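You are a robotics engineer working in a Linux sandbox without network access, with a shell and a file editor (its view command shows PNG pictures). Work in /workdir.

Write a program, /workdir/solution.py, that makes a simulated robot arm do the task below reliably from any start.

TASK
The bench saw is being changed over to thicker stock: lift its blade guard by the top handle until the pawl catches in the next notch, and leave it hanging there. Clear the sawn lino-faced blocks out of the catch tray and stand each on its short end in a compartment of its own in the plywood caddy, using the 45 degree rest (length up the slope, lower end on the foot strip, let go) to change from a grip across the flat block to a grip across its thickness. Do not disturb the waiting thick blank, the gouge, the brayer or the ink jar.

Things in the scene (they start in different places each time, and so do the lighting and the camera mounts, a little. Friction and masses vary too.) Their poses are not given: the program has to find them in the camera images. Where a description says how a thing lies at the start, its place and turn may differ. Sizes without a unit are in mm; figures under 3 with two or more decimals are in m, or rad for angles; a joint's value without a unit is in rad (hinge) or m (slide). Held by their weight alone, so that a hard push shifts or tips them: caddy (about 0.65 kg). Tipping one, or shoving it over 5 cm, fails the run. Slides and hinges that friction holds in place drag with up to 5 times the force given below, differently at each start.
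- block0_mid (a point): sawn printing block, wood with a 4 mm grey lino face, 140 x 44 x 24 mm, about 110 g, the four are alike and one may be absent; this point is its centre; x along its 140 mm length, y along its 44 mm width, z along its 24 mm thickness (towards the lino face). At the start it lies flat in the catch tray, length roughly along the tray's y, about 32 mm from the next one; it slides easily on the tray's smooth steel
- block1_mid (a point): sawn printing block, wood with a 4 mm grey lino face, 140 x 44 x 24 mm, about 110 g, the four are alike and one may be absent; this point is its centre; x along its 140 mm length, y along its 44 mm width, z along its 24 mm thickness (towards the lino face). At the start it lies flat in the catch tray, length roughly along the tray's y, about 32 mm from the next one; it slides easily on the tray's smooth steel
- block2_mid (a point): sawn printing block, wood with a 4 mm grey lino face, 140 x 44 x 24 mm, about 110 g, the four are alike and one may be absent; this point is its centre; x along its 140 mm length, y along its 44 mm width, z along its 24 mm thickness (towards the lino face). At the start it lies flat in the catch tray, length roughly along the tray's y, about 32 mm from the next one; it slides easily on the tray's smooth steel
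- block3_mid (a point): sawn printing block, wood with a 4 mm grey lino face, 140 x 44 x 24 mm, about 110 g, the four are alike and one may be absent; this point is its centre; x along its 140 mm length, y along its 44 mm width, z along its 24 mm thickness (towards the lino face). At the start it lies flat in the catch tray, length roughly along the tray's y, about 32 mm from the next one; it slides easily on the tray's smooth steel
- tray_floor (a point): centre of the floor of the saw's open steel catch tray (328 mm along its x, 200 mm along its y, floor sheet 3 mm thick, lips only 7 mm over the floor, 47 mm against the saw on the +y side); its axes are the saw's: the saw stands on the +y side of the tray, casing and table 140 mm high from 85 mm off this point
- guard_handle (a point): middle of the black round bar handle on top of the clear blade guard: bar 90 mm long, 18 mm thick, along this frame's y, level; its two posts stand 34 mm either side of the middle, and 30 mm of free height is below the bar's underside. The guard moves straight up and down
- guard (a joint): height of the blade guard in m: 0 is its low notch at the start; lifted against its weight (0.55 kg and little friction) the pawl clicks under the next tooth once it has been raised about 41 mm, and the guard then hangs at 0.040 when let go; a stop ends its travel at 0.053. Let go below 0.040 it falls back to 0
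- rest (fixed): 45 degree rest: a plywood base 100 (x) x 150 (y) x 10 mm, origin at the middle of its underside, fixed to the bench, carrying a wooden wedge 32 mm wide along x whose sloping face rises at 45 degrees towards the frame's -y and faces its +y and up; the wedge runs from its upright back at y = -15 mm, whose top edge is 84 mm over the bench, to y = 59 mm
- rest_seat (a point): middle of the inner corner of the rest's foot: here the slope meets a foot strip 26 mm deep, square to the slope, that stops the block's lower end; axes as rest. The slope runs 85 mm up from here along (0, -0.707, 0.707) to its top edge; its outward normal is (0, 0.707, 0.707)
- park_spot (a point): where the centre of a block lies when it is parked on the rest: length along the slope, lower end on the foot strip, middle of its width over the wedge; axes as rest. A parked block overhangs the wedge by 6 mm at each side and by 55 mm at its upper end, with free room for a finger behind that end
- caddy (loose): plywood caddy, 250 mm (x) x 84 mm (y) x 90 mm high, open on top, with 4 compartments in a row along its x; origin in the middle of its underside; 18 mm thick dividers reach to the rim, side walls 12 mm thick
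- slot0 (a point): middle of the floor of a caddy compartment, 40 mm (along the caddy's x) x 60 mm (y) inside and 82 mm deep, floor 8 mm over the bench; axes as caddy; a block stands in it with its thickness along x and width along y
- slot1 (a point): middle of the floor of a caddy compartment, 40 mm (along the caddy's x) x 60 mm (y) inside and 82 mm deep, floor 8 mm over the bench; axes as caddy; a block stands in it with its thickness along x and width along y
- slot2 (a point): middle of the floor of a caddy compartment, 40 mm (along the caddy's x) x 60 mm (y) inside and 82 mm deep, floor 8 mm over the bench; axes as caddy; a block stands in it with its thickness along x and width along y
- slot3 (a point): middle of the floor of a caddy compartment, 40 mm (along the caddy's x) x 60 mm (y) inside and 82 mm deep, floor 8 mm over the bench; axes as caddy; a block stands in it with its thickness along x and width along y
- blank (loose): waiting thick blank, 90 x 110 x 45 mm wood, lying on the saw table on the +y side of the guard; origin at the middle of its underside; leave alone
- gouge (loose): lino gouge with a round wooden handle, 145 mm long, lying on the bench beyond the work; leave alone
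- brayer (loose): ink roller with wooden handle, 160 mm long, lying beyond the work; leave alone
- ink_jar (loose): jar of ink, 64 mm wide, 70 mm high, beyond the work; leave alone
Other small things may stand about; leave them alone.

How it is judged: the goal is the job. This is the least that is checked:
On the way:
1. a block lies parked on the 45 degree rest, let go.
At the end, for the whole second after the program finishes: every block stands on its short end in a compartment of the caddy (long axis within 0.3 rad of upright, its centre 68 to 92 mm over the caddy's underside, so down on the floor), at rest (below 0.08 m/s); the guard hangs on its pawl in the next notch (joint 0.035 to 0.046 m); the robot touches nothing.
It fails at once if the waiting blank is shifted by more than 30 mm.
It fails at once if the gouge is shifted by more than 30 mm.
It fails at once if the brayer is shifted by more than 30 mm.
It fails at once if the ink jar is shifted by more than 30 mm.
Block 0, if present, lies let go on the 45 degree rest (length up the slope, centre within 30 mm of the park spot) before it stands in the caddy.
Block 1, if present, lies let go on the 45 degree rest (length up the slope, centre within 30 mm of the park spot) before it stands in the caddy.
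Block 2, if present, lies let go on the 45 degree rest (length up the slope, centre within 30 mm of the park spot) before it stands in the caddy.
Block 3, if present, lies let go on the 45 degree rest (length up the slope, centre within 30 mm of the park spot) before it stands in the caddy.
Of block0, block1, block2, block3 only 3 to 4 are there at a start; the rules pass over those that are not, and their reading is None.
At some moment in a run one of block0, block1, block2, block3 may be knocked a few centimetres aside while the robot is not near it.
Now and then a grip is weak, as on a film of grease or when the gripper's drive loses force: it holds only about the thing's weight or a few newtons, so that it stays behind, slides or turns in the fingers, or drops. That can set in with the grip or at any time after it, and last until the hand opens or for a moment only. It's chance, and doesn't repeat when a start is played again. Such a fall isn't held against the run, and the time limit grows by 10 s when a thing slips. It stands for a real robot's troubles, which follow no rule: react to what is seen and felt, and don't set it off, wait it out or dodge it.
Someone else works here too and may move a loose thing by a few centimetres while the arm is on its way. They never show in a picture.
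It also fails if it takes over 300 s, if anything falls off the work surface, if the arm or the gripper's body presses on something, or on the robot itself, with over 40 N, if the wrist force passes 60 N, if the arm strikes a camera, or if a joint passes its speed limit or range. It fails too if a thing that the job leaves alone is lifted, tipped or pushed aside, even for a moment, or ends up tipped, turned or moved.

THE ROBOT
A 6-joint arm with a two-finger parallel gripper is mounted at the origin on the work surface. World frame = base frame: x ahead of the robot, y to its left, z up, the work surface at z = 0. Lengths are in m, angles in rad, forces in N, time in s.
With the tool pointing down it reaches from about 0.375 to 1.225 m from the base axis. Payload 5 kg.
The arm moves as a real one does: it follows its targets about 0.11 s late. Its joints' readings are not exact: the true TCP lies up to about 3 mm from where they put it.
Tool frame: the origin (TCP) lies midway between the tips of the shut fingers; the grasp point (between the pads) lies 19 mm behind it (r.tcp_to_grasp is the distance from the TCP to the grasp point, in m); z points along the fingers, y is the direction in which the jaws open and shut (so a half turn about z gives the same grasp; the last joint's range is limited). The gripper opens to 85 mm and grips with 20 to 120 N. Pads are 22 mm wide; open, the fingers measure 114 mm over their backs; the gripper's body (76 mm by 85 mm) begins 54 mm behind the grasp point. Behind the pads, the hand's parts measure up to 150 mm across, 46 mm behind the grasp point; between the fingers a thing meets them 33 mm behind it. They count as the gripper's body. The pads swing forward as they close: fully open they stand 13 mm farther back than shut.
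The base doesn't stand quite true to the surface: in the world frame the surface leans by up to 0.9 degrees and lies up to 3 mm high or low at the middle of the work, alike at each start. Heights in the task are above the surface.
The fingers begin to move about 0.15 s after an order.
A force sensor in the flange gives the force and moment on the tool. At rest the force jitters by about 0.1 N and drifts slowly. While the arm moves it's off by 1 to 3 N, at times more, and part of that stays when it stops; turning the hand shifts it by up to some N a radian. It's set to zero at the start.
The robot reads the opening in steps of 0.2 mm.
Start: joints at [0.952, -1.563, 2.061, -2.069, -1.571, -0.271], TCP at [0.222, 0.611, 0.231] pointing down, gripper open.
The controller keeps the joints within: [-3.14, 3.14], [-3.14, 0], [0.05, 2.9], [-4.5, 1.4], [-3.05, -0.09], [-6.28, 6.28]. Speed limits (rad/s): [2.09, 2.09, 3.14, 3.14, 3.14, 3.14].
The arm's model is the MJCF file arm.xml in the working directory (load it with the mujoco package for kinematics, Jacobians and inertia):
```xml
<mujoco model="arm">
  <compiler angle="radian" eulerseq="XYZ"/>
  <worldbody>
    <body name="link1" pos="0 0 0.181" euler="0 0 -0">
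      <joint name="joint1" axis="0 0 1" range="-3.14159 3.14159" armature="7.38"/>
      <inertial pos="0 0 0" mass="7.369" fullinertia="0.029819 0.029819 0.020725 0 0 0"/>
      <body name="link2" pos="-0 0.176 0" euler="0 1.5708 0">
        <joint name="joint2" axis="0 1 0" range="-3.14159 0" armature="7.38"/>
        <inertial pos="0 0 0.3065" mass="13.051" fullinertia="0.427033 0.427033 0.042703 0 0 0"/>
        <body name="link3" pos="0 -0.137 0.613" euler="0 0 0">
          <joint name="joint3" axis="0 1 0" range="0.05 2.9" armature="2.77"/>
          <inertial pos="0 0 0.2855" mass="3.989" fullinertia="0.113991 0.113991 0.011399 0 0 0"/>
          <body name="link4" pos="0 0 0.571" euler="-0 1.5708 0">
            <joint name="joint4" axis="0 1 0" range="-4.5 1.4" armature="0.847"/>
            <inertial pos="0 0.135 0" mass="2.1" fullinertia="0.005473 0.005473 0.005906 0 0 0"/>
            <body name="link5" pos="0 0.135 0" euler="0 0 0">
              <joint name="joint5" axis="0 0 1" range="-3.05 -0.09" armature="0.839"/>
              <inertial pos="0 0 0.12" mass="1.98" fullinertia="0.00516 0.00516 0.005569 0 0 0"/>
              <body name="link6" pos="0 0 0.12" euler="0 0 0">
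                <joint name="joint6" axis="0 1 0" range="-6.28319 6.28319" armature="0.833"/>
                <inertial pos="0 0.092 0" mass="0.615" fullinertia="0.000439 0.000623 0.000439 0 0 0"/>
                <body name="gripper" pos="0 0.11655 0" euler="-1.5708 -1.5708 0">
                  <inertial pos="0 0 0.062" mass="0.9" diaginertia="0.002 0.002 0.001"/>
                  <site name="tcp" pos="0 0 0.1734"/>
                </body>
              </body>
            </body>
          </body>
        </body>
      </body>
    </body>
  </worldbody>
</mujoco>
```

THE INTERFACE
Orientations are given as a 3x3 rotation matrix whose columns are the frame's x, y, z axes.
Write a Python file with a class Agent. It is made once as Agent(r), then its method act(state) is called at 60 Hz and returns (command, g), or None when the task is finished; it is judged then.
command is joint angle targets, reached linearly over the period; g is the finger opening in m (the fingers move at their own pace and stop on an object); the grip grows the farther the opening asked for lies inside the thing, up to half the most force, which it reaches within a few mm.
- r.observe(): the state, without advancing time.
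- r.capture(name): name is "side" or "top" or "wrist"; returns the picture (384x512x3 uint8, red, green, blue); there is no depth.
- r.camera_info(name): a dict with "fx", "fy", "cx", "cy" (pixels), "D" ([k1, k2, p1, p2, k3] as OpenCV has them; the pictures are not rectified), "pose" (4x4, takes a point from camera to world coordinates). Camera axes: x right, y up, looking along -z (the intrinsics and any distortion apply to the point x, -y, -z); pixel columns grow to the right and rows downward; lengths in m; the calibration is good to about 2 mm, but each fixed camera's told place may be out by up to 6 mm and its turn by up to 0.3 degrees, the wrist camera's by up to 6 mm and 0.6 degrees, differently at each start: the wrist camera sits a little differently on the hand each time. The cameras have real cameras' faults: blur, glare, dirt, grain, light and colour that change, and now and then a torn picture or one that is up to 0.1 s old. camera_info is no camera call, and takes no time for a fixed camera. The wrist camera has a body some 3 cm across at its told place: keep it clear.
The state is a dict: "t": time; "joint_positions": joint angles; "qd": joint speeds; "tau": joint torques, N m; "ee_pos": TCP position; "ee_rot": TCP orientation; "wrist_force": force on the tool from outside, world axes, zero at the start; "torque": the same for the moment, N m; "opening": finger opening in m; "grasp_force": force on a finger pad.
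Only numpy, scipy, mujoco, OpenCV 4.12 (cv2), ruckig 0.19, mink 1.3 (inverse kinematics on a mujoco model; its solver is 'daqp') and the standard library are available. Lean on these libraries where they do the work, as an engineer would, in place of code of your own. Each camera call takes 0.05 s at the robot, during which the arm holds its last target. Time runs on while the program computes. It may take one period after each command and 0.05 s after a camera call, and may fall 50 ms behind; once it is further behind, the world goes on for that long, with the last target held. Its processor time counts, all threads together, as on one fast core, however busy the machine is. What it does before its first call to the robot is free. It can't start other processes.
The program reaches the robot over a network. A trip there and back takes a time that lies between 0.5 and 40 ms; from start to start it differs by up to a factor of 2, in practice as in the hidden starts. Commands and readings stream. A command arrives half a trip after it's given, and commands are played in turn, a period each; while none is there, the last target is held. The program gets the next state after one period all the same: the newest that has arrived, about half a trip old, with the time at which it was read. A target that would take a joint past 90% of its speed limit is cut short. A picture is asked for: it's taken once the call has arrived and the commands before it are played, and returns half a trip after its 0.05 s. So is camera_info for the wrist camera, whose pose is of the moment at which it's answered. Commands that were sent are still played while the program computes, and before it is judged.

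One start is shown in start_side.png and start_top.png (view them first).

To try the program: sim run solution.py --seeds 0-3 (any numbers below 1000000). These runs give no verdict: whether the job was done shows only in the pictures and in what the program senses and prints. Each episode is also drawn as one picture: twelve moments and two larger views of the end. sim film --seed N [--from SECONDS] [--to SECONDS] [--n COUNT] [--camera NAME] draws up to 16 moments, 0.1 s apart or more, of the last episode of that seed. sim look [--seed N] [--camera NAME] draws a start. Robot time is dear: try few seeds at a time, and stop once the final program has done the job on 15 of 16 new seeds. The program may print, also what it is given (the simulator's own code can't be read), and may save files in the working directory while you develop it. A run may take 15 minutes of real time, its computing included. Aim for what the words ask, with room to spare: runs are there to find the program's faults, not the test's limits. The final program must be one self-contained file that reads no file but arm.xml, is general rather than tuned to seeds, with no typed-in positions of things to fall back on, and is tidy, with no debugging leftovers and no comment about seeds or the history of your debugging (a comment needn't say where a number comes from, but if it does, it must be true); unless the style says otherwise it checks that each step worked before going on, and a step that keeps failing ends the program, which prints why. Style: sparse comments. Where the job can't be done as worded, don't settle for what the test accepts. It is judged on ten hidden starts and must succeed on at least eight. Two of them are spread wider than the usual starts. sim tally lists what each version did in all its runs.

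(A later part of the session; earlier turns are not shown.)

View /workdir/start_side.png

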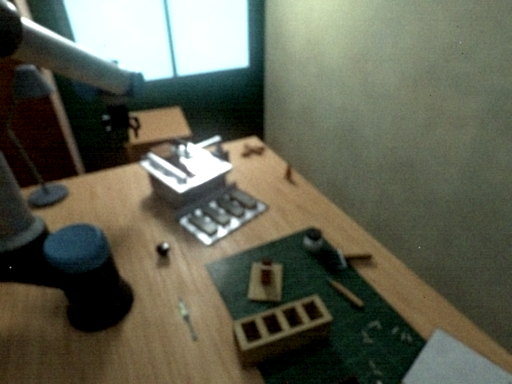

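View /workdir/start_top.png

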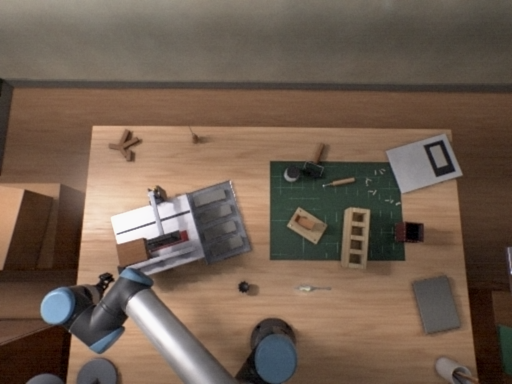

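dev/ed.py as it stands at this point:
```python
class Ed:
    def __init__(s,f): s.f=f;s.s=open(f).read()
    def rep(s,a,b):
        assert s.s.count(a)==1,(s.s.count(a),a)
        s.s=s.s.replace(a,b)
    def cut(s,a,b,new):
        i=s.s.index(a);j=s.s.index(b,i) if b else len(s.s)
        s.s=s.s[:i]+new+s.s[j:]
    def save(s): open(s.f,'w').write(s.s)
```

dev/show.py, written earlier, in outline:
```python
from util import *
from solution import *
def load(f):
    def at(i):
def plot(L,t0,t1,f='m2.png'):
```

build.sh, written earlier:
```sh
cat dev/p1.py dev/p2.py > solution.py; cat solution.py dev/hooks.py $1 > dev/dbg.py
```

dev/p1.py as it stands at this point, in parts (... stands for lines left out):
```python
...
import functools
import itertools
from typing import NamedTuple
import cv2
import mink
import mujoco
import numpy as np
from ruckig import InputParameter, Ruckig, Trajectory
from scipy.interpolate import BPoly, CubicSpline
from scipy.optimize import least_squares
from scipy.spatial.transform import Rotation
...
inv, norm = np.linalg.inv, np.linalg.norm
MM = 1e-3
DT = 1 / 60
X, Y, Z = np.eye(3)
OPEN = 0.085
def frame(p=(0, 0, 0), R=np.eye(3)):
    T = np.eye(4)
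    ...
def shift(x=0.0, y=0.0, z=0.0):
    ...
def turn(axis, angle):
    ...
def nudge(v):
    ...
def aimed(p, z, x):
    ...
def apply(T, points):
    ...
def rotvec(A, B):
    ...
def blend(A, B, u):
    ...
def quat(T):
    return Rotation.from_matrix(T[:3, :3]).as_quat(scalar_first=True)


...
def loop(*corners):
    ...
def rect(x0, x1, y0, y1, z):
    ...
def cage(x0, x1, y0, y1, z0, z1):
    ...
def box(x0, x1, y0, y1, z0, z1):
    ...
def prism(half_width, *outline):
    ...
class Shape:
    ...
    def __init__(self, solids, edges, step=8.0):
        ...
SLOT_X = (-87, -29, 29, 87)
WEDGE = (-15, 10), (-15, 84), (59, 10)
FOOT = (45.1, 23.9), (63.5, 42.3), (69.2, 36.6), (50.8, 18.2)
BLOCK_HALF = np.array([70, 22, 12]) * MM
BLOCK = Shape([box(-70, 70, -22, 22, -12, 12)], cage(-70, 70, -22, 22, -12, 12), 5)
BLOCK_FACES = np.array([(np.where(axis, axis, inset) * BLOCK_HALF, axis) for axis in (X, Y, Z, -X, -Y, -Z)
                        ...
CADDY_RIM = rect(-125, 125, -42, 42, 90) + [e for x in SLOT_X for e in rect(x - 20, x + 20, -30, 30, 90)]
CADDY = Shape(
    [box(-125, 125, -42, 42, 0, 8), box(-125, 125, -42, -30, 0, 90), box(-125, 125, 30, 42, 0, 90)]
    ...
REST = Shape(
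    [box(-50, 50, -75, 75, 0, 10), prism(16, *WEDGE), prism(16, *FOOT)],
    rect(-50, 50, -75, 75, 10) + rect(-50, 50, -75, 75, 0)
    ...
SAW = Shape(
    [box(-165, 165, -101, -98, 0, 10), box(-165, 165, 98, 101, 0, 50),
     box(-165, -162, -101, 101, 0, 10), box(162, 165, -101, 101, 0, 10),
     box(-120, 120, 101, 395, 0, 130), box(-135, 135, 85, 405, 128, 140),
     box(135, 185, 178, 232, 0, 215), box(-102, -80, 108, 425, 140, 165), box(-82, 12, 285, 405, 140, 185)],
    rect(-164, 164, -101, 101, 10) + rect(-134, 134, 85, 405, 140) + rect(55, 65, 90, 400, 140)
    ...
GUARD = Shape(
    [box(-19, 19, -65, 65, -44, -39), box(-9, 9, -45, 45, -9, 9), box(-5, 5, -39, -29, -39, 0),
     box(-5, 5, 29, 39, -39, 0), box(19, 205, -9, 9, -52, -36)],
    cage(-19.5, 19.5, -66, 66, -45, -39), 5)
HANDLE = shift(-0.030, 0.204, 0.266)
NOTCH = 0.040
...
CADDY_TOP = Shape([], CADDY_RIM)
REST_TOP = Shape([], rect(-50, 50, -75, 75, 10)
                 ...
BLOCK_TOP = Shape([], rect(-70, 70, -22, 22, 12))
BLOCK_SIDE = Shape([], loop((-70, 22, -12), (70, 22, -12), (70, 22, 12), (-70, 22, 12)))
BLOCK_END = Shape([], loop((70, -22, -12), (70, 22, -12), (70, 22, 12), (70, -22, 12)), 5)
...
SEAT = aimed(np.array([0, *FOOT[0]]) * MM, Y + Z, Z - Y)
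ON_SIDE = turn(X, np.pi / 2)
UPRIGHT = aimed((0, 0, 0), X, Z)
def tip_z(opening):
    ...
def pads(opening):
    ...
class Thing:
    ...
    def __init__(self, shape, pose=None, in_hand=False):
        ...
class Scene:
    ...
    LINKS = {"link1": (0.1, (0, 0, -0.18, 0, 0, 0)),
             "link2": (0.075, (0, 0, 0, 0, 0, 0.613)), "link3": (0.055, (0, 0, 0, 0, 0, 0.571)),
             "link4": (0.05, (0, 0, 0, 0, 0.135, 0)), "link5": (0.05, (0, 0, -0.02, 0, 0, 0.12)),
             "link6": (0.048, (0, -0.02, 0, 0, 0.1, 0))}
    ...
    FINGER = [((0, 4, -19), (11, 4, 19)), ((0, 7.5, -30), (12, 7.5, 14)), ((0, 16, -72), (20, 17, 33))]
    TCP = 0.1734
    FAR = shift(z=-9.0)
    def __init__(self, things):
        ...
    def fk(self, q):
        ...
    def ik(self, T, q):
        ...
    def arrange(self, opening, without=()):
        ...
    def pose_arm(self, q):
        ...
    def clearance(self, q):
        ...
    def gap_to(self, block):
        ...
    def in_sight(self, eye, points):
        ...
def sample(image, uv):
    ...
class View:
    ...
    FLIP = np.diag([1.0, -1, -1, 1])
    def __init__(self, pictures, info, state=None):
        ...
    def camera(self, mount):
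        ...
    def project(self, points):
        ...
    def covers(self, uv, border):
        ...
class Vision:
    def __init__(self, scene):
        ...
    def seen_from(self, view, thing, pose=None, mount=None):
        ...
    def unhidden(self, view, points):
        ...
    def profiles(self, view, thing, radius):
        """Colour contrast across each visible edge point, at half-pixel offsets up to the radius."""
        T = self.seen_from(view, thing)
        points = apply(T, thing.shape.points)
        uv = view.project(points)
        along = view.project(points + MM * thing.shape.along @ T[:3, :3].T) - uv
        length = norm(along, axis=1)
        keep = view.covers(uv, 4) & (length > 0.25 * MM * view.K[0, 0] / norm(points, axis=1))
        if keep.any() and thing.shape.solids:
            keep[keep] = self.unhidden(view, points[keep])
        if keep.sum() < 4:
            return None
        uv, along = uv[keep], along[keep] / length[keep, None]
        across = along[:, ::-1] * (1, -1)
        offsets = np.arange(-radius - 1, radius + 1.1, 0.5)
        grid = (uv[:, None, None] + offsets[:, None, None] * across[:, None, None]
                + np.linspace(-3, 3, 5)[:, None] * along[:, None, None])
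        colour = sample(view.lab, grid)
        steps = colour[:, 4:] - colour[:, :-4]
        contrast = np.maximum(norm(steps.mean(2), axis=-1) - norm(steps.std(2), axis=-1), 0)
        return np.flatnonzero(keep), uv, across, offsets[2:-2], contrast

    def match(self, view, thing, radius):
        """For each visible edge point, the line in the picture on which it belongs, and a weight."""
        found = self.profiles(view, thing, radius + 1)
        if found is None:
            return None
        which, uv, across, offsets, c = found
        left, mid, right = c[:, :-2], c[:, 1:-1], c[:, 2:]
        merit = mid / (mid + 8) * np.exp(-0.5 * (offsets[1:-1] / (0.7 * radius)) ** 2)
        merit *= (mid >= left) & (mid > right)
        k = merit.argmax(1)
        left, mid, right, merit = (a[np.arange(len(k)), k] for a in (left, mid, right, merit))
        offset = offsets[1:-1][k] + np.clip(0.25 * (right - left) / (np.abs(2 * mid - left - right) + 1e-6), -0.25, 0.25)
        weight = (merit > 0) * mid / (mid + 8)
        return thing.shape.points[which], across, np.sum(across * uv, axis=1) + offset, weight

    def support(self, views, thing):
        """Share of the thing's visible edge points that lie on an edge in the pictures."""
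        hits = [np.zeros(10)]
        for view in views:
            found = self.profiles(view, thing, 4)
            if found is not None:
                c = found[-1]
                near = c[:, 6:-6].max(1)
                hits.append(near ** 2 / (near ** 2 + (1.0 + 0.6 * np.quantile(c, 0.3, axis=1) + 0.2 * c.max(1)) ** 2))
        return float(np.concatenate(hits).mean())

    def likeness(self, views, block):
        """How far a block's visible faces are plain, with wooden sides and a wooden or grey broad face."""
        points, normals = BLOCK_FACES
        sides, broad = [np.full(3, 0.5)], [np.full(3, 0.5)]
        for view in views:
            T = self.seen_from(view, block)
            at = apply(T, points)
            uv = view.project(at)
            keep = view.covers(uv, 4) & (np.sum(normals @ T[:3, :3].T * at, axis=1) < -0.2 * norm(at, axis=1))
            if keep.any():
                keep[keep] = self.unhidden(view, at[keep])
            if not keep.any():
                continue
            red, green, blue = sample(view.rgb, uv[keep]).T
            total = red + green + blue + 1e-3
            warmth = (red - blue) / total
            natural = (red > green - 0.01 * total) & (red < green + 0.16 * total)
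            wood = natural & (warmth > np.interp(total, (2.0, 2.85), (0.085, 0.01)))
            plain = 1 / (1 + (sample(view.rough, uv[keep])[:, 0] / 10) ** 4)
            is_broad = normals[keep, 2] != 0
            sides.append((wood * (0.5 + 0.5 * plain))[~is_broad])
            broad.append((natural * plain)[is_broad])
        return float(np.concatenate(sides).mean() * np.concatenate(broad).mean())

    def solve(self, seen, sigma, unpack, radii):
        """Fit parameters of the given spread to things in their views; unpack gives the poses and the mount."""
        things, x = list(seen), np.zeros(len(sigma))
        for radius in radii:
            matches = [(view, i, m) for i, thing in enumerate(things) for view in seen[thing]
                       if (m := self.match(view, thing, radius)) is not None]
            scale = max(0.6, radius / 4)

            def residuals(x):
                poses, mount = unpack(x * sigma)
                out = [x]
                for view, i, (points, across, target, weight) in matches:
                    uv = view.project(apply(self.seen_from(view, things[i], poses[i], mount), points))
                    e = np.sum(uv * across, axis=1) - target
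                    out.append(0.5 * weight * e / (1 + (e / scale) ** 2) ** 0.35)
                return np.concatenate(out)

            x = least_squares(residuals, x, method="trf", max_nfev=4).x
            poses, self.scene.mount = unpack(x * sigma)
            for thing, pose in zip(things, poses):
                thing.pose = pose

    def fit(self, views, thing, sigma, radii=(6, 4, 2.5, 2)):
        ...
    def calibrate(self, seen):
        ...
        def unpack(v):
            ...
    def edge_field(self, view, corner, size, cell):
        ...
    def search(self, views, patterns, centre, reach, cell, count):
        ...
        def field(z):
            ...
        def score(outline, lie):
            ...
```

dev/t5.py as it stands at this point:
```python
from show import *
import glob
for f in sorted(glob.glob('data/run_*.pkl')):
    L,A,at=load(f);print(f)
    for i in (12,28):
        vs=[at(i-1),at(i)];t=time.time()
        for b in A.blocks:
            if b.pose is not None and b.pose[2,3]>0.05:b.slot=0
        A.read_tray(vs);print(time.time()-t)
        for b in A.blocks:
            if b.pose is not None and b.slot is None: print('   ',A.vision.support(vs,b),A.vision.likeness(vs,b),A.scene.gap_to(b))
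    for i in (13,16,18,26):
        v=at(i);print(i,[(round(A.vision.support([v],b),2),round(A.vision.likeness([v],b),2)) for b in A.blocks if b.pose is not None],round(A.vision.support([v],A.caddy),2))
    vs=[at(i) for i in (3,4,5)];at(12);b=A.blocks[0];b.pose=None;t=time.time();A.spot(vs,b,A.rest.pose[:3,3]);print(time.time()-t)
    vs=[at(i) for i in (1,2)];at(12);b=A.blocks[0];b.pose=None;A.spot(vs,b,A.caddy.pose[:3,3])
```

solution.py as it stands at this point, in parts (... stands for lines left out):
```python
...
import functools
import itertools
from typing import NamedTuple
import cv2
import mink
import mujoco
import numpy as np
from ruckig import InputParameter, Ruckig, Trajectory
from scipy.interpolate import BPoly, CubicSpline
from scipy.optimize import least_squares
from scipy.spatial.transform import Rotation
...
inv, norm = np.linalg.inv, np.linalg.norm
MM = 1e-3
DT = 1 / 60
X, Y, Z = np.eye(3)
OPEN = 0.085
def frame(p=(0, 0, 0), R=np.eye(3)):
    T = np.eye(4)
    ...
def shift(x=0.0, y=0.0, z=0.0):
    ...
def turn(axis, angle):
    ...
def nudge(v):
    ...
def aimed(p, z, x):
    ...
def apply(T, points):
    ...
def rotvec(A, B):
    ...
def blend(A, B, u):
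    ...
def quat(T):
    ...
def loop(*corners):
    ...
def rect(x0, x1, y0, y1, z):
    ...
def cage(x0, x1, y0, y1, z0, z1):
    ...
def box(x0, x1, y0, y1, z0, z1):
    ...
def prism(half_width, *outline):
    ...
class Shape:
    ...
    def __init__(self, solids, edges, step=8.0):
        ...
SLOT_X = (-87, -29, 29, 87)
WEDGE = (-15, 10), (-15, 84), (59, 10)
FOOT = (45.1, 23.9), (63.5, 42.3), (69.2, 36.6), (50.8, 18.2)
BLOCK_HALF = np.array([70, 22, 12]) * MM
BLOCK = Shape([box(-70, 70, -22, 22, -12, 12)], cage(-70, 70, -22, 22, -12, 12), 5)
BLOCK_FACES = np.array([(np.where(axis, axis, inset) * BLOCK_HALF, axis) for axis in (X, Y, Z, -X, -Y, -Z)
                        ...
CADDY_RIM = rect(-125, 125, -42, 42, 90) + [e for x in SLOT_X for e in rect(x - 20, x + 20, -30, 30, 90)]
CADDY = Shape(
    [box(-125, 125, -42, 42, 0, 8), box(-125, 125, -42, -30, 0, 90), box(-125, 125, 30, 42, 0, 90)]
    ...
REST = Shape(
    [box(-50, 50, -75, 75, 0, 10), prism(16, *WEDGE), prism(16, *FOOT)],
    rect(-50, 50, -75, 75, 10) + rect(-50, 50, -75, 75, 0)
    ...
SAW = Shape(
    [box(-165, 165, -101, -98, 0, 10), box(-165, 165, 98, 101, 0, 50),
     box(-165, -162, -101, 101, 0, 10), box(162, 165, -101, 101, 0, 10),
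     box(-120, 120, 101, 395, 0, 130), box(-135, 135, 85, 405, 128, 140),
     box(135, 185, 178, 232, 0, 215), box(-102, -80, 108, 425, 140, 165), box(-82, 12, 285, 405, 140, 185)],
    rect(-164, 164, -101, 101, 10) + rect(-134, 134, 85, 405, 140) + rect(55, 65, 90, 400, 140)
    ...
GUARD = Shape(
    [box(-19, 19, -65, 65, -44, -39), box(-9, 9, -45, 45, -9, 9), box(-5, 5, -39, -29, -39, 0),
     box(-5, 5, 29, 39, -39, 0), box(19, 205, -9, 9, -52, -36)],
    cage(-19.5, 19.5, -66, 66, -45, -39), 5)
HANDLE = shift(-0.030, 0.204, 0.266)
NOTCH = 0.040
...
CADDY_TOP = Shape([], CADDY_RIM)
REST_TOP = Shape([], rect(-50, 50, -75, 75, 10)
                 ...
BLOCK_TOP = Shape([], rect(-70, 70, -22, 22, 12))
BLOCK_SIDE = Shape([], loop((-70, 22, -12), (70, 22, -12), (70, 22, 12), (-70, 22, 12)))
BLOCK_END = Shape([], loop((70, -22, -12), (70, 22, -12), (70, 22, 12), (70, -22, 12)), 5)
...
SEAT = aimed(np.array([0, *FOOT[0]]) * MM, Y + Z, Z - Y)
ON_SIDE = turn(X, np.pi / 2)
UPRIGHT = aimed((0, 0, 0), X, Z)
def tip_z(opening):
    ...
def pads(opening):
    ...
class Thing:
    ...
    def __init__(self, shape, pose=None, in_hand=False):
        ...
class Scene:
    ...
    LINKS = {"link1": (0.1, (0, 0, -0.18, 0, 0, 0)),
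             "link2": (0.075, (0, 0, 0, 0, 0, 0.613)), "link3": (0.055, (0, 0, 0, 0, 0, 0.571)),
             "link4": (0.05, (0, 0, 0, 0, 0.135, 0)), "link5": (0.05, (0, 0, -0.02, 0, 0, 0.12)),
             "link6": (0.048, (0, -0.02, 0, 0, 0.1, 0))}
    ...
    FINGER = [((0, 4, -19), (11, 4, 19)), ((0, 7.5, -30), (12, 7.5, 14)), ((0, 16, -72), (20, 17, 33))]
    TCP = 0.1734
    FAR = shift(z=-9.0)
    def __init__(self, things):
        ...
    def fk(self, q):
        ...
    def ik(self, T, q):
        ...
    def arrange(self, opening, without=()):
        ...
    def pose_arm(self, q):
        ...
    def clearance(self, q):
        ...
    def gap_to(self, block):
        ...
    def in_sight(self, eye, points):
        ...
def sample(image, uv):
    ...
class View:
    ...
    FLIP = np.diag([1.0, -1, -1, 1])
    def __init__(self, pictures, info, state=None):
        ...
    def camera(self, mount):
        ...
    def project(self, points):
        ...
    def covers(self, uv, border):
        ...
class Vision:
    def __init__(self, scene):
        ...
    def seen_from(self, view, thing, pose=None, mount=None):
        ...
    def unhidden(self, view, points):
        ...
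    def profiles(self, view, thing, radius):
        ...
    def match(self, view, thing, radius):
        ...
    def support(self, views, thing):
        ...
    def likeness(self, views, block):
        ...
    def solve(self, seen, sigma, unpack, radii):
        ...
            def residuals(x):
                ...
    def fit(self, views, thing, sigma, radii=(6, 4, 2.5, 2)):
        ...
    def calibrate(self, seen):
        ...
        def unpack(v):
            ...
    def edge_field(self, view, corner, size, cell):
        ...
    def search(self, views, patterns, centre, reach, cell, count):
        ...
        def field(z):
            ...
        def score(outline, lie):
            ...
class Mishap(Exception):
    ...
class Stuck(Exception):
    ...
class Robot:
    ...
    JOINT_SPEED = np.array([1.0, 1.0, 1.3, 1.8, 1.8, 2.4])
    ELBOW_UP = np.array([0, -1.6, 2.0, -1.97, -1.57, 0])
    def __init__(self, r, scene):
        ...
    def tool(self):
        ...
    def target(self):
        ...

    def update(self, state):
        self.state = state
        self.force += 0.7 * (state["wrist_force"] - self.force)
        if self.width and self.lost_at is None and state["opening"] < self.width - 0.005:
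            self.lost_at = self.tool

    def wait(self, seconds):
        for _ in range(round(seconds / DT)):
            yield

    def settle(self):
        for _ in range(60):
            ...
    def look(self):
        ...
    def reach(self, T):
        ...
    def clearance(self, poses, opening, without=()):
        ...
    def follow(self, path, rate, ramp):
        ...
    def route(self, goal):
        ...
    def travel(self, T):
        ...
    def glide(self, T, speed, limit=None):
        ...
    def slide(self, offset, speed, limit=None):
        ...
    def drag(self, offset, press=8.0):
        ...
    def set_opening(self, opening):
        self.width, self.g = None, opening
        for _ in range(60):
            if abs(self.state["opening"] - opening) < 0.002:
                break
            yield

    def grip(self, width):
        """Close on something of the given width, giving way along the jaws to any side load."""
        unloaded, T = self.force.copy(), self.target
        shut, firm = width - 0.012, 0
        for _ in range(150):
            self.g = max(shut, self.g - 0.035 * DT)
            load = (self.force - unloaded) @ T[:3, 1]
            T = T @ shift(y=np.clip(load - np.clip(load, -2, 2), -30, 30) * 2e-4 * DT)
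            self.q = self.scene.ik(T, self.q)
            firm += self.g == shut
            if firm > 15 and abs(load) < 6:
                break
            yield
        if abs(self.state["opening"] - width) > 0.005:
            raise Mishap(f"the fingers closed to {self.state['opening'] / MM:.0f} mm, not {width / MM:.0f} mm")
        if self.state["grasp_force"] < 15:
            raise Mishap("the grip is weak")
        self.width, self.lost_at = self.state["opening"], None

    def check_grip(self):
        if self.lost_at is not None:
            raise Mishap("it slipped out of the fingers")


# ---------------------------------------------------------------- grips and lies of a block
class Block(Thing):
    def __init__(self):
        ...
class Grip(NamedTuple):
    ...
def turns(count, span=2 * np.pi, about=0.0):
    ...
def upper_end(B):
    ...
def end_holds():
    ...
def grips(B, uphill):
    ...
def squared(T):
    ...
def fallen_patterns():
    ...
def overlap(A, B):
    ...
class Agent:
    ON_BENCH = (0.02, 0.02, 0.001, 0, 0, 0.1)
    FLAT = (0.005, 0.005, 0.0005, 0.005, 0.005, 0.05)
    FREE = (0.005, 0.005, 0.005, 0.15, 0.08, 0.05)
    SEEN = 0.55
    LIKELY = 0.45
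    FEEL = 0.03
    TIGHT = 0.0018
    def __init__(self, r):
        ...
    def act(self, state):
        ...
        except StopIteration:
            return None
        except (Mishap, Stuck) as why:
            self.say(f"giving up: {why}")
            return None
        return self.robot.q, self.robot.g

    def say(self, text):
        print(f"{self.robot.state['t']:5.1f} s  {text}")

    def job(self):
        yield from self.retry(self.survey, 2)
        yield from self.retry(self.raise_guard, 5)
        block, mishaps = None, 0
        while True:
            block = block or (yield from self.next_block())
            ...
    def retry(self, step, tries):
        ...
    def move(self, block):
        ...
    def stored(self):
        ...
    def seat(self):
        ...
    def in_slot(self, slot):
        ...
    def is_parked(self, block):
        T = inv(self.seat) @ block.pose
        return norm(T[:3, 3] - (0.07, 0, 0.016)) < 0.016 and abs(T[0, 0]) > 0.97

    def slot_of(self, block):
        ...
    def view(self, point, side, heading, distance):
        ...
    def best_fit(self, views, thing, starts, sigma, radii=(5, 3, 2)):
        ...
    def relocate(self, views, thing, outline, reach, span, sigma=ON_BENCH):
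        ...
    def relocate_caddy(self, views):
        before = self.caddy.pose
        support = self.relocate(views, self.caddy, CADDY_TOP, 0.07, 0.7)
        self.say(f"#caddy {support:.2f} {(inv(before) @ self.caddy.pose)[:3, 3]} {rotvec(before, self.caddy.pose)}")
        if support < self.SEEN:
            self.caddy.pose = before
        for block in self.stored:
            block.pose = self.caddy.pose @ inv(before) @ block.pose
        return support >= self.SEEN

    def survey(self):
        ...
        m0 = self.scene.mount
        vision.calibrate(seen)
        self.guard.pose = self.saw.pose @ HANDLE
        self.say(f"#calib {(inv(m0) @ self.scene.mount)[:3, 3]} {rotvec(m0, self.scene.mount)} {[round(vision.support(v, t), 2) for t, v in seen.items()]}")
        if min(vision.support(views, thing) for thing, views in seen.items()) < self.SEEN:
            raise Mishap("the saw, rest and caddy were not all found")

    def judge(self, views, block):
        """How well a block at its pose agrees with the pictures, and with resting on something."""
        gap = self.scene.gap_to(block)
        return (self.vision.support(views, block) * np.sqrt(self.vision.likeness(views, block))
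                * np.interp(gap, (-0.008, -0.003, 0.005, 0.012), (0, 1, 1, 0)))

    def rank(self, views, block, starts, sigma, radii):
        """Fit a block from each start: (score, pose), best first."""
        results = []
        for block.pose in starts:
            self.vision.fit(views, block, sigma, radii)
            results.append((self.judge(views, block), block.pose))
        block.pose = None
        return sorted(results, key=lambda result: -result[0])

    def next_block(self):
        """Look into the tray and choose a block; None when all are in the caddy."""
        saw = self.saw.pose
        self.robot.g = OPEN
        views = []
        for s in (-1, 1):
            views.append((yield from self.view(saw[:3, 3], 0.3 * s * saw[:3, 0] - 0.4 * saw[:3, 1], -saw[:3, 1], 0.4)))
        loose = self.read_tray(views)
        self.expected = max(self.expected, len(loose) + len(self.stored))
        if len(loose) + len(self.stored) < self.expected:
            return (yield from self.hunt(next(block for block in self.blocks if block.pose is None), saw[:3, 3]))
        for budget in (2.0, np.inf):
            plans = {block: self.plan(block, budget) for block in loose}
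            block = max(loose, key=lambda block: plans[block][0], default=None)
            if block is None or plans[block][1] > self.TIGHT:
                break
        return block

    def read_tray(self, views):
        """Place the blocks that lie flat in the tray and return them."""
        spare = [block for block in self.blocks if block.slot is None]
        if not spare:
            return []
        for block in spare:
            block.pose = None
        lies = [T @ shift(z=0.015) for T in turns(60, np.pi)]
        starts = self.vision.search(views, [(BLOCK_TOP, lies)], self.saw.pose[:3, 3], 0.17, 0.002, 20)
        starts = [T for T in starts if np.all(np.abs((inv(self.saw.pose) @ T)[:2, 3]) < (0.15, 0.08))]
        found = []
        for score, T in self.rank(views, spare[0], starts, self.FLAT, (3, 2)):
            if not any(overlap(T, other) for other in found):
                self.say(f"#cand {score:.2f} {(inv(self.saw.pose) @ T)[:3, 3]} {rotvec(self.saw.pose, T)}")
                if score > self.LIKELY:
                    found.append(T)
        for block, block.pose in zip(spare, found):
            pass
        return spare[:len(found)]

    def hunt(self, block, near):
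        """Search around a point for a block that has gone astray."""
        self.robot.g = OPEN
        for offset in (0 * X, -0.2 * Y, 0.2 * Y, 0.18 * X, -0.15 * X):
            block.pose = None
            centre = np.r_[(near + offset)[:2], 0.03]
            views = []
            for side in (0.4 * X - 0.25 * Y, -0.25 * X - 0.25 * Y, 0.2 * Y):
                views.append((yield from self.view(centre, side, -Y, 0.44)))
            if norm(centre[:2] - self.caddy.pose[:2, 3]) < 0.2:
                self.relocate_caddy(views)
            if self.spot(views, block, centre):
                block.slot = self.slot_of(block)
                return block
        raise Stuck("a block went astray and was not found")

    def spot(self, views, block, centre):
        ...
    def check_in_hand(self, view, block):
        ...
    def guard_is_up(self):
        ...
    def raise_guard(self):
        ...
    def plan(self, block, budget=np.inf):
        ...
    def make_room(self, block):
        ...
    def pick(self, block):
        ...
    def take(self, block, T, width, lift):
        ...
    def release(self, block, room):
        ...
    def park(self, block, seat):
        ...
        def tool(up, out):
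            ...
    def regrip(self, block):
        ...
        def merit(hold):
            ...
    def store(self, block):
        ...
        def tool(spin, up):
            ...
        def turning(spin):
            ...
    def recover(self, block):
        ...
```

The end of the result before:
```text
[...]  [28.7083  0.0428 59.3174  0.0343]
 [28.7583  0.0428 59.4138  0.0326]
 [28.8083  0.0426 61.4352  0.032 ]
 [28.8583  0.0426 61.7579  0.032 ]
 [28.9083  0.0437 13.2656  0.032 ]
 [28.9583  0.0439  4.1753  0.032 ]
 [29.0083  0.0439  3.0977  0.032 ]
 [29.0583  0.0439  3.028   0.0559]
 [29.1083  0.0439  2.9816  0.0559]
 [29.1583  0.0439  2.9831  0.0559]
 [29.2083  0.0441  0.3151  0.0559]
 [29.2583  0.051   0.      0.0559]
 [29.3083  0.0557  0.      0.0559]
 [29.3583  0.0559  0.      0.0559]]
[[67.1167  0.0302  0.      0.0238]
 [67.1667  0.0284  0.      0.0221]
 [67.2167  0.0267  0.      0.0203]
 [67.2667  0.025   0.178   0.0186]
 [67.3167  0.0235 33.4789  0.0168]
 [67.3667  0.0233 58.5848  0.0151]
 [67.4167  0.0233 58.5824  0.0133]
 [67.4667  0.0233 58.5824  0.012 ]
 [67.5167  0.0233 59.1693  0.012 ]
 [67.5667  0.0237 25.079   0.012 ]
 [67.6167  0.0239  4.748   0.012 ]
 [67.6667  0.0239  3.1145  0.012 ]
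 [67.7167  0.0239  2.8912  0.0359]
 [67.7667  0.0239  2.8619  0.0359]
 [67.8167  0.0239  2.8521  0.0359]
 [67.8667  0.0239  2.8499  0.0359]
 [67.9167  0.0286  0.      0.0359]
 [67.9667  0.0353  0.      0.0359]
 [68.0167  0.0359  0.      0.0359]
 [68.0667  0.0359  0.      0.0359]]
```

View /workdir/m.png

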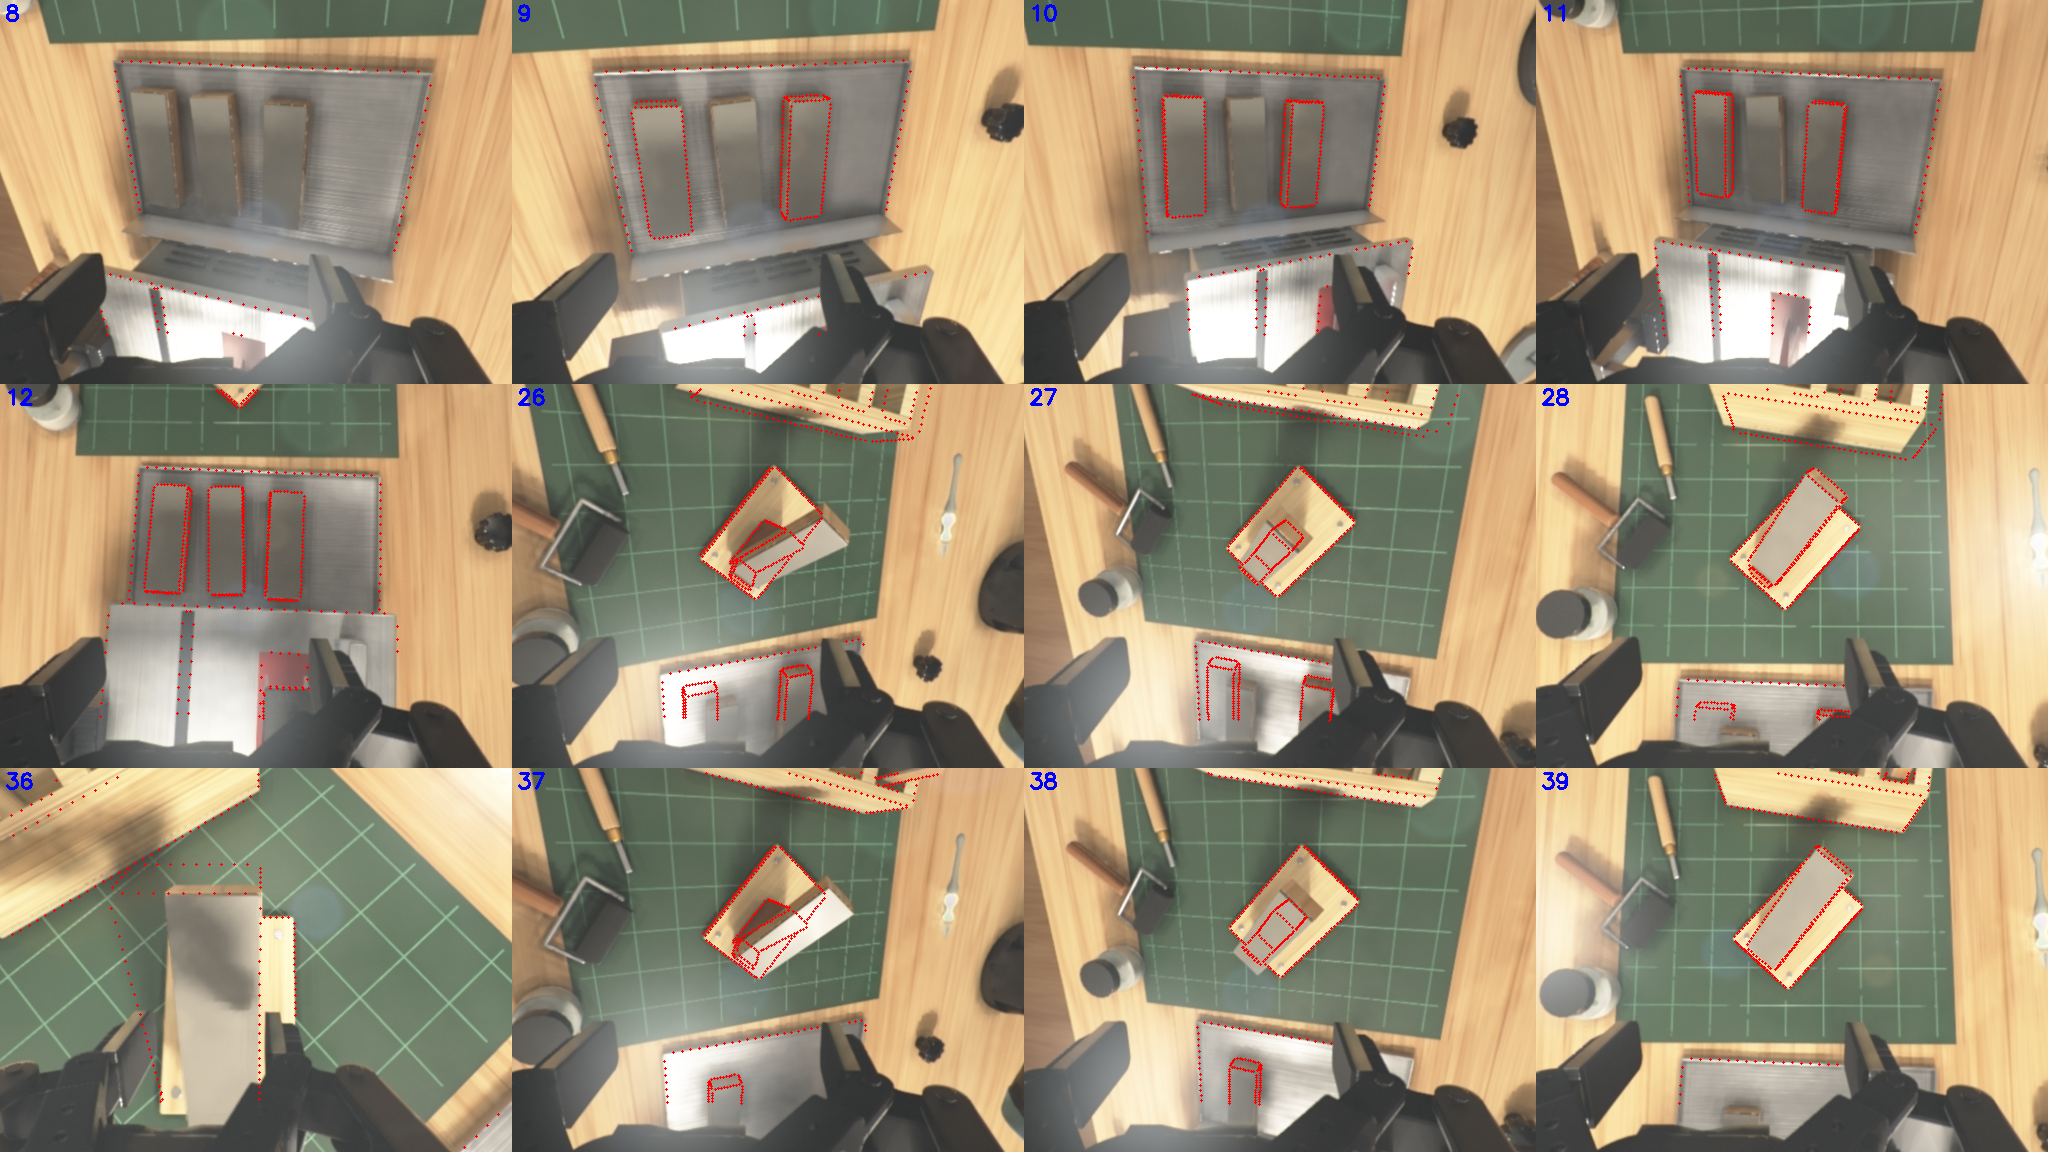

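```bash
cd /workdir; python3 - <<'E'
import sys;sys.path.insert(0,'dev')
from ed import Ed
e=Ed('dev/p1.py')
e.rep('''    return Rotation.from_matrix(T[:3, :3]).as_quat(scalar_first=True)''','''    q = np.zeros(4)
    mujoco.mju_mat2Quat(q, T[:3, :3].flatten())
    return q''')
e.rep('''        return np.flatnonzero(keep), uv, across, offsets[2:-2], contrast
''','''        grain = 1 + 0.06 * np.maximum(colour[:, [0, -1], 2, 2].min(1), 0)
        return np.flatnonzero(keep), uv, across, offsets[2:-2], grain, contrast
''')
e.rep("which, uv, across, offsets, c = found","which, uv, across, offsets, _, c = found")
e.rep('''                c = found[-1]
''','''                grain, c = found[-2:]
''')
e.rep("(1.0 + 0.6 * np.quantile(c, 0.3, axis=1) + 0.2 * c.max(1))","(grain + 0.6 * c[:, [0, -1]].min(1) + 0.15 * c.max(1))")
e.cut("    def likeness(","    def solve(",'''    def likeness(self, views, block):
        """How far a block's visible faces are plain, with wooden sides and a wooden or grey broad face."""
        points, normals = BLOCK_FACES
        good, area = np.full(2, 1.0), np.full(2, 2.0)
        for view in views:
            T = self.seen_from(view, block)
            at = apply(T, points)
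            uv = view.project(at)
            facing = -np.sum(normals @ T[:3, :3].T * at, axis=1) / norm(at, axis=1) - 0.2
            keep = view.covers(uv, 4) & (facing > 0)
            if keep.any():
                keep[keep] = self.unhidden(view, at[keep])
            if not keep.any():
                continue
            red, green, blue = sample(view.rgb, uv[keep]).T
            total = red + green + blue + 1e-3
            natural = (red > green - 0.01 * total) & (red < green + 0.16 * total)
            wooden = (red - blue) / total > np.interp(total, (2.0, 2.85), (0.08, 0.01))
            plain = 1 / (1 + (sample(view.rough, uv[keep])[:, 0] / 10) ** 4)
            broad = normals[keep, 2] != 0
            good += np.bincount(broad, facing[keep] * natural * np.where(broad, plain, wooden * (1 + plain) / 2), 2)
            area += np.bincount(broad, facing[keep], 2)
        return float(np.prod(good / area))

''')
e.save()
e=Ed('dev/p2.py')
e.cut('    def judge(','    def rank','''    def judge(self, views, block):
        """How well a block at its pose agrees with the pictures, and with resting on something."""
        pose = block.pose
        free = np.interp(self.scene.gap_to(block), (-0.008, -0.003), (0, 1))
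        block.pose = shift(z=-0.012) @ pose
        borne = np.interp(self.scene.gap_to(block), (-0.005, -0.001), (1, 0))
        block.pose = pose
        return free * borne * self.vision.support(views, block) * np.sqrt(self.vision.likeness(views, block))

''')
e.rep("0.3 * s * saw[:3, 0] - 0.4 * saw[:3, 1], -saw[:3, 1], 0.4)","0.42 * s * saw[:3, 0] - 0.62 * saw[:3, 1], -saw[:3, 1], 0.4)")
e.rep("return norm(T[:3, 3] - (0.07, 0, 0.016)) < 0.016 and abs(T[0, 0]) > 0.97","return norm(T[:3, 3] - (0.07, 0, 0.017)) < 0.014 and abs(T[2, 0]) < 0.08 and abs(T[1, 0]) < 0.2")
e.rep('''            if norm(centre[:2] - self.caddy.pose[:2, 3]) < 0.2:
                self.relocate_caddy(views)
''','''            self.relocate_caddy(views)
''')
e.rep('''        before = self.caddy.pose
''','''        before = self.caddy.pose
        views = [view for view in views if view.covers(view.project(
            apply(self.vision.seen_from(view, self.caddy), CADDY_TOP.points)), 4).mean() > 0.7]
        if not views:
            return False
''')
e.cut('    def grip(self','    def check_grip','''    def close(self, width):
        """Close on something of the given width, giving way along the jaws to any side load."""
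        unloaded, T = self.force.copy(), self.target
        shut, firm = width - 0.012, 0
        for _ in range(150):
            self.g = max(shut, self.g - 0.035 * DT)
            load = (self.force - unloaded) @ T[:3, 1]
            T = T @ shift(y=np.clip(load - np.clip(load, -2, 2), -30, 30) * 2e-4 * DT)
            self.q = self.scene.ik(T, self.q)
            firm += self.g == shut
            if firm > 15 and abs(load) < 6:
                break
            yield

    def grip(self, width):
        for _ in range(3):
            yield from self.close(width)
            if abs(self.state["opening"] - width) > 0.005:
                raise Mishap(f"the fingers closed to {self.state['opening'] / MM:.0f} mm, not {width / MM:.0f} mm")
            if self.state["grasp_force"] > 20:
                self.width, self.lost_at = self.state["opening"], None
                return
            self.say("the grip is weak, taking hold again")
            yield from self.set_opening(width + 0.01)
        raise Mishap("the grip stays weak")

''')
e.rep('''    def wait(self''','''    def say(self, text):
        print(f"{self.state['t']:5.1f} s  {text}")

    def wait(self''')
e.rep('''        print(f"{self.robot.state['t']:5.1f} s  {text}")''','''        self.robot.say(text)''')
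e.rep("if score > self.LIKELY:\n                    found","if score > 0.3:\n                    found")
e.save()
E
sh dev/build.sh dev/drop.py
cat > dev/t6.py <<'E'
from show import *
import glob,cProfile
for f in sorted(glob.glob('data/run_*.pkl')):
    L,A,at=load(f);print(f)
    vs=[at(11),at(12)];A.read_tray(vs)
    for i in (13,16,18,26):
        v=at(i);print(i,[(round(A.vision.support([v],b),2),round(A.vision.likeness([v],b),2)) for b in A.blocks if b.pose is not None],round(A.vision.support([v],A.caddy),2))
    vs=[at(i) for i in (3,4,5)];at(12);b=A.blocks[0];b.pose=None;t=time.time();A.spot(vs,b,A.rest.pose[:3,3]);print(time.time()-t)
    vs=[at(i) for i in (1,2)];at(12);b=A.blocks[0];b.pose=None;A.spot(vs,b,A.caddy.pose[:3,3])
L,A,at=load('data/r_220521608.pkl')
A.read_tray([at(8),at(9)])
for i in (12,28,39):
    vs=[at(k) for k in (i-2,i-1,i)];p=[b.pose for b in A.blocks];at(i-1);b=[b for b,q in zip(A.blocks,p) if b.pose is None and q is not None][0];c=p[A.blocks.index(b)][:3,3]
    if i==39: cProfile.run('A.spot(vs,b,c)','/tmp/prof')
    else: A.spot(vs,b,c)
import pstats;pstats.Stats('/tmp/prof').sort_stats('cumtime').print_stats(14)
E
python3 dev/t6.py
```

```text
data/run_219342574.pkl
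#cand 0.72 [ 0.1142 -0.0038  0.0155] [-0.0003  0.0002  1.5077]
#cand 0.72 [-0.1126  0.0028  0.0155] [-0.0007  0.0003  1.5738]
#cand 0.65 [0.0346 0.005  0.0155] [-0.0004  0.0004  1.6105]
13 [(0.0, 0.25), (0.34, 0.65), (0.8, 0.86)] 0.0
16 [(0.71, 0.74), (0.71, 0.79), (0.79, 0.49)] 0.0
18 [(0.0, 0.25), (0.0, 0.25), (0.66, 0.47)] 0.79
26 [(0.0, 0.25), (0.74, 0.49), (0.0, 0.25)] 0.78
#spot 0.20 [ 0.5069 -0.1261  0.0857] [ 0.71  0.71 -0.04] 0.10 [ 0.4626 -0.1328  0.0262] [0.   1.   0.05] 0.06 [ 0.4676 -0.1261  0.0255] [0.01 1.   0.07] 0.00 [ 0.5291 -0.142   0.0467] [ 0.    1.   -0.03]
3.6564316749572754
#spot 0.43 [ 0.3156 -0.4979  0.0153] [0.08 0.15 0.99] 0.41 [ 0.3144 -0.5011  0.0095] [ 0.   -0.17  0.99] 0.35 [ 0.2503 -0.2666  0.0197] [0.  1.  0.1] 0.34 [ 0.2722 -0.27    0.0268] [ 0.1   1.   -0.02]
data/run_220204115.pkl
#cand 0.77 [0.1158 0.0045 0.0149] [-0.0004 -0.0002 -1.6315]
#cand 0.74 [-0.1134 -0.0003  0.0149] [-0.0004 -0.0002 -1.5398]
#cand 0.72 [0.0391 0.0047 0.0149] [-0.0004 -0.0002 -1.5901]
13 [(0.8, 0.85), (0.76, 0.82), (0.34, 0.4)] 0.0
16 [(0.8, 0.49), (0.0, 0.25), (0.0, 0.25)] 0.19
18 [(0.58, 0.47), (0.0, 0.25), (0.46, 0.66)] 0.78
26 [(0.33, 0.48), (0.59, 0.48), (0.0, 0.25)] 0.77
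#spot 0.17 [ 0.488  -0.3683  0.0258] [0.01 1.   0.09] 0.15 [ 0.4992 -0.3553  0.026 ] [0.   1.   0.06] 0.00 [ 0.5327 -0.413   0.0204] [0.01 1.   0.02] 0.00 [ 0.5395 -0.4043  0.0204] [-0.01  1.   -0.03]
3.625501871109009
#spot 0.01 [ 0.6137 -0.0576  0.0687] [ 1.   -0.01  0.01] 0.00 [0.4812 0.1184 0.0155] [ 0.08 -0.03  1.  ] 0.00 [0.4811 0.122  0.0086] [-0.03 -0.06  1.  ] 0.00 [0.4572 0.1125 0.01  ] [-0.02 -0.06  1.  ]
data/run_220277293.pkl
#cand 0.81 [ 0.1147 -0.0061  0.0153] [-0.0002 -0.0001 -1.5343]
#cand 0.80 [-0.113   0.0056  0.0153] [-0.0005  0.0001 -1.5602]
#cand 0.78 [ 0.0408 -0.0045  0.0152] [-0.0004 -0.0001 -1.6112]
#cand 0.75 [-0.0399  0.0044  0.0152] [-0.0003 -0.0001 -1.5847]
13 [(0.83, 0.9), (0.85, 0.84), (0.82, 0.89), (0.82, 0.84)] 0.0
16 [(0.0, 0.25), (0.54, 0.49), (0.63, 0.67), (0.33, 0.25)] 0.0
18 [(0.0, 0.25), (0.69, 0.49), (0.0, 0.25), (0.0, 0.25)] 0.75
26 [(0.0, 0.25), (0.22, 0.46), (0.73, 0.48), (0.0, 0.25)] 0.73
#spot 0.12 [ 0.4925 -0.1353  0.0249] [0.   1.   0.08] 0.08 [ 0.5345 -0.1789  0.0371] [0.2  0.98 0.02] 0.02 [ 0.5552 -0.1533  0.0487] [0.02 1.   0.02] 0.00 [ 0.5523 -0.1584  0.0362] [0.22 0.98 0.02]
3.942276954650879
#spot 0.44 [ 0.3271 -0.2178  0.0202] [-0.    0.98  0.18] 0.28 [ 0.3147 -0.2116  0.0101] [0.02 0.15 0.99] 0.26 [ 0.3225 -0.3348  0.0751] [ 1.   -0.01  0.01] 0.05 [ 0.5396 -0.1903  0.0363] [0.19 0.98 0.03]
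data/run_220292429.pkl
#cand 0.74 [ 0.1164 -0.0105  0.0159] [ 0.0002  0.0002 -1.5436]
#cand 0.73 [-0.1141  0.0022  0.0159] [ 0.0004  0.0003 -1.5274]
#cand 0.70 [-0.0377  0.0079  0.0158] [-0.0003 -0.0003 -1.5682]
#cand 0.64 [0.0402 0.006  0.0158] [ 0.0002  0.0001 -1.5106]
13 [(0.72, 0.82), (0.55, 0.64), (0.67, 0.9), (0.65, 0.79)] 0.0
16 [(0.76, 0.49), (0.0, 0.25), (0.0, 0.25), (0.61, 0.6)] 0.0
18 [(0.64, 0.48), (0.0, 0.25), (0.0, 0.25), (0.0, 0.25)] 0.73
26 [(0.51, 0.57), (0.63, 0.48), (0.0, 0.25), (0.0, 0.25)] 0.78
#spot 0.30 [ 0.487  -0.1185  0.0287] [-0.02  1.   -0.02] 0.27 [ 0.4758 -0.1355  0.0285] [-0.    1.    0.06] 0.23 [ 0.4801 -0.1273  0.0299] [0.05 1.   0.03] 0.09 [ 0.5399 -0.15    0.0478] [0.36 0.93 0.05]
3.7489802837371826
#spot 0.40 [ 0.315  -0.4928  0.0123] [ 0.01 -0.15  0.99] 0.39 [ 0.3172 -0.4933  0.0257] [ 0.21 -0.14  0.97] 0.36 [ 0.3171 -0.2561  0.0177] [ 0.09 -0.2   0.98] 0.30 [ 0.3154 -0.2526  0.0115] [-0.01 -0.19  0.98]
#cand 0.68 [ 0.1161 -0.0016  0.0153] [-0.0003  0.0001  1.5452]
#cand 0.61 [-0.0367  0.0019  0.0153] [-0.0001  0.0001  1.5613]
#cand 0.56 [ 0.0401 -0.0053  0.0153] [-0.      0.0002 -1.5199]
#spot 0.62 [0.5712 0.1362 0.014 ] [-0.01 -0.01  1.  ] 0.58 [0.5716 0.1359 0.0163] [ 0.07 -0.02  1.  ] 0.45 [0.5716 0.1105 0.0128] [-0.04 -0.02  1.  ] 0.40 [0.4426 0.0292 0.031 ] [0.1  0.99 0.02]
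#spot 0.77 [ 0.5465 -0.1426  0.0813] [0.7  0.04 0.71] 0.11 [ 0.4116 -0.3117  0.0754] [1.   0.   0.02] 0.00 [ 0.5231 -0.1261  0.0139] [0.12 0.07 0.99] 0.00 [ 0.5639 -0.0168  0.101 ] [0.03 0.01 1.  ]
#spot 0.79 [ 0.5468 -0.1408  0.0845] [0.54 0.03 0.84] 0.30 [ 0.551  -0.139   0.1005] [ 0.01 -0.03  1.  ] 0.00 [ 0.5239 -0.1251  0.0097] [-0.04 -0.05  1.  ] 0.00 [ 0.5656 -0.1592  0.0022] [-0.03  0.15  0.99]
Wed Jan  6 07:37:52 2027    /tmp/prof

         352540 function calls (352352 primitive calls) in 3.792 seconds

   Ordered by: cumulative time
   List reduced from 311 to 14 due to restriction <14>

   ncalls  tottime  percall  cumtime  percall filename:lineno(function)
        1    0.006    0.006    1.713    1.713 /workdir/solution.py:467(search)
     1128    0.688    0.001    1.693    0.002 /workdir/solution.py:481(score)
       35    0.001    0.000    0.758    0.022 /workdir/solution.py:476(field)
       35    0.003    0.000    0.755    0.022 {built-in method builtins.sum}
      140    0.001    0.000    0.752    0.005 /workdir/solution.py:479(<genexpr>)
      105    0.060    0.001    0.751    0.007 /workdir/solution.py:450(edge_field)
     1120    0.148    0.000    0.661    0.001 /workdir/solution.py:411(residuals)
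```

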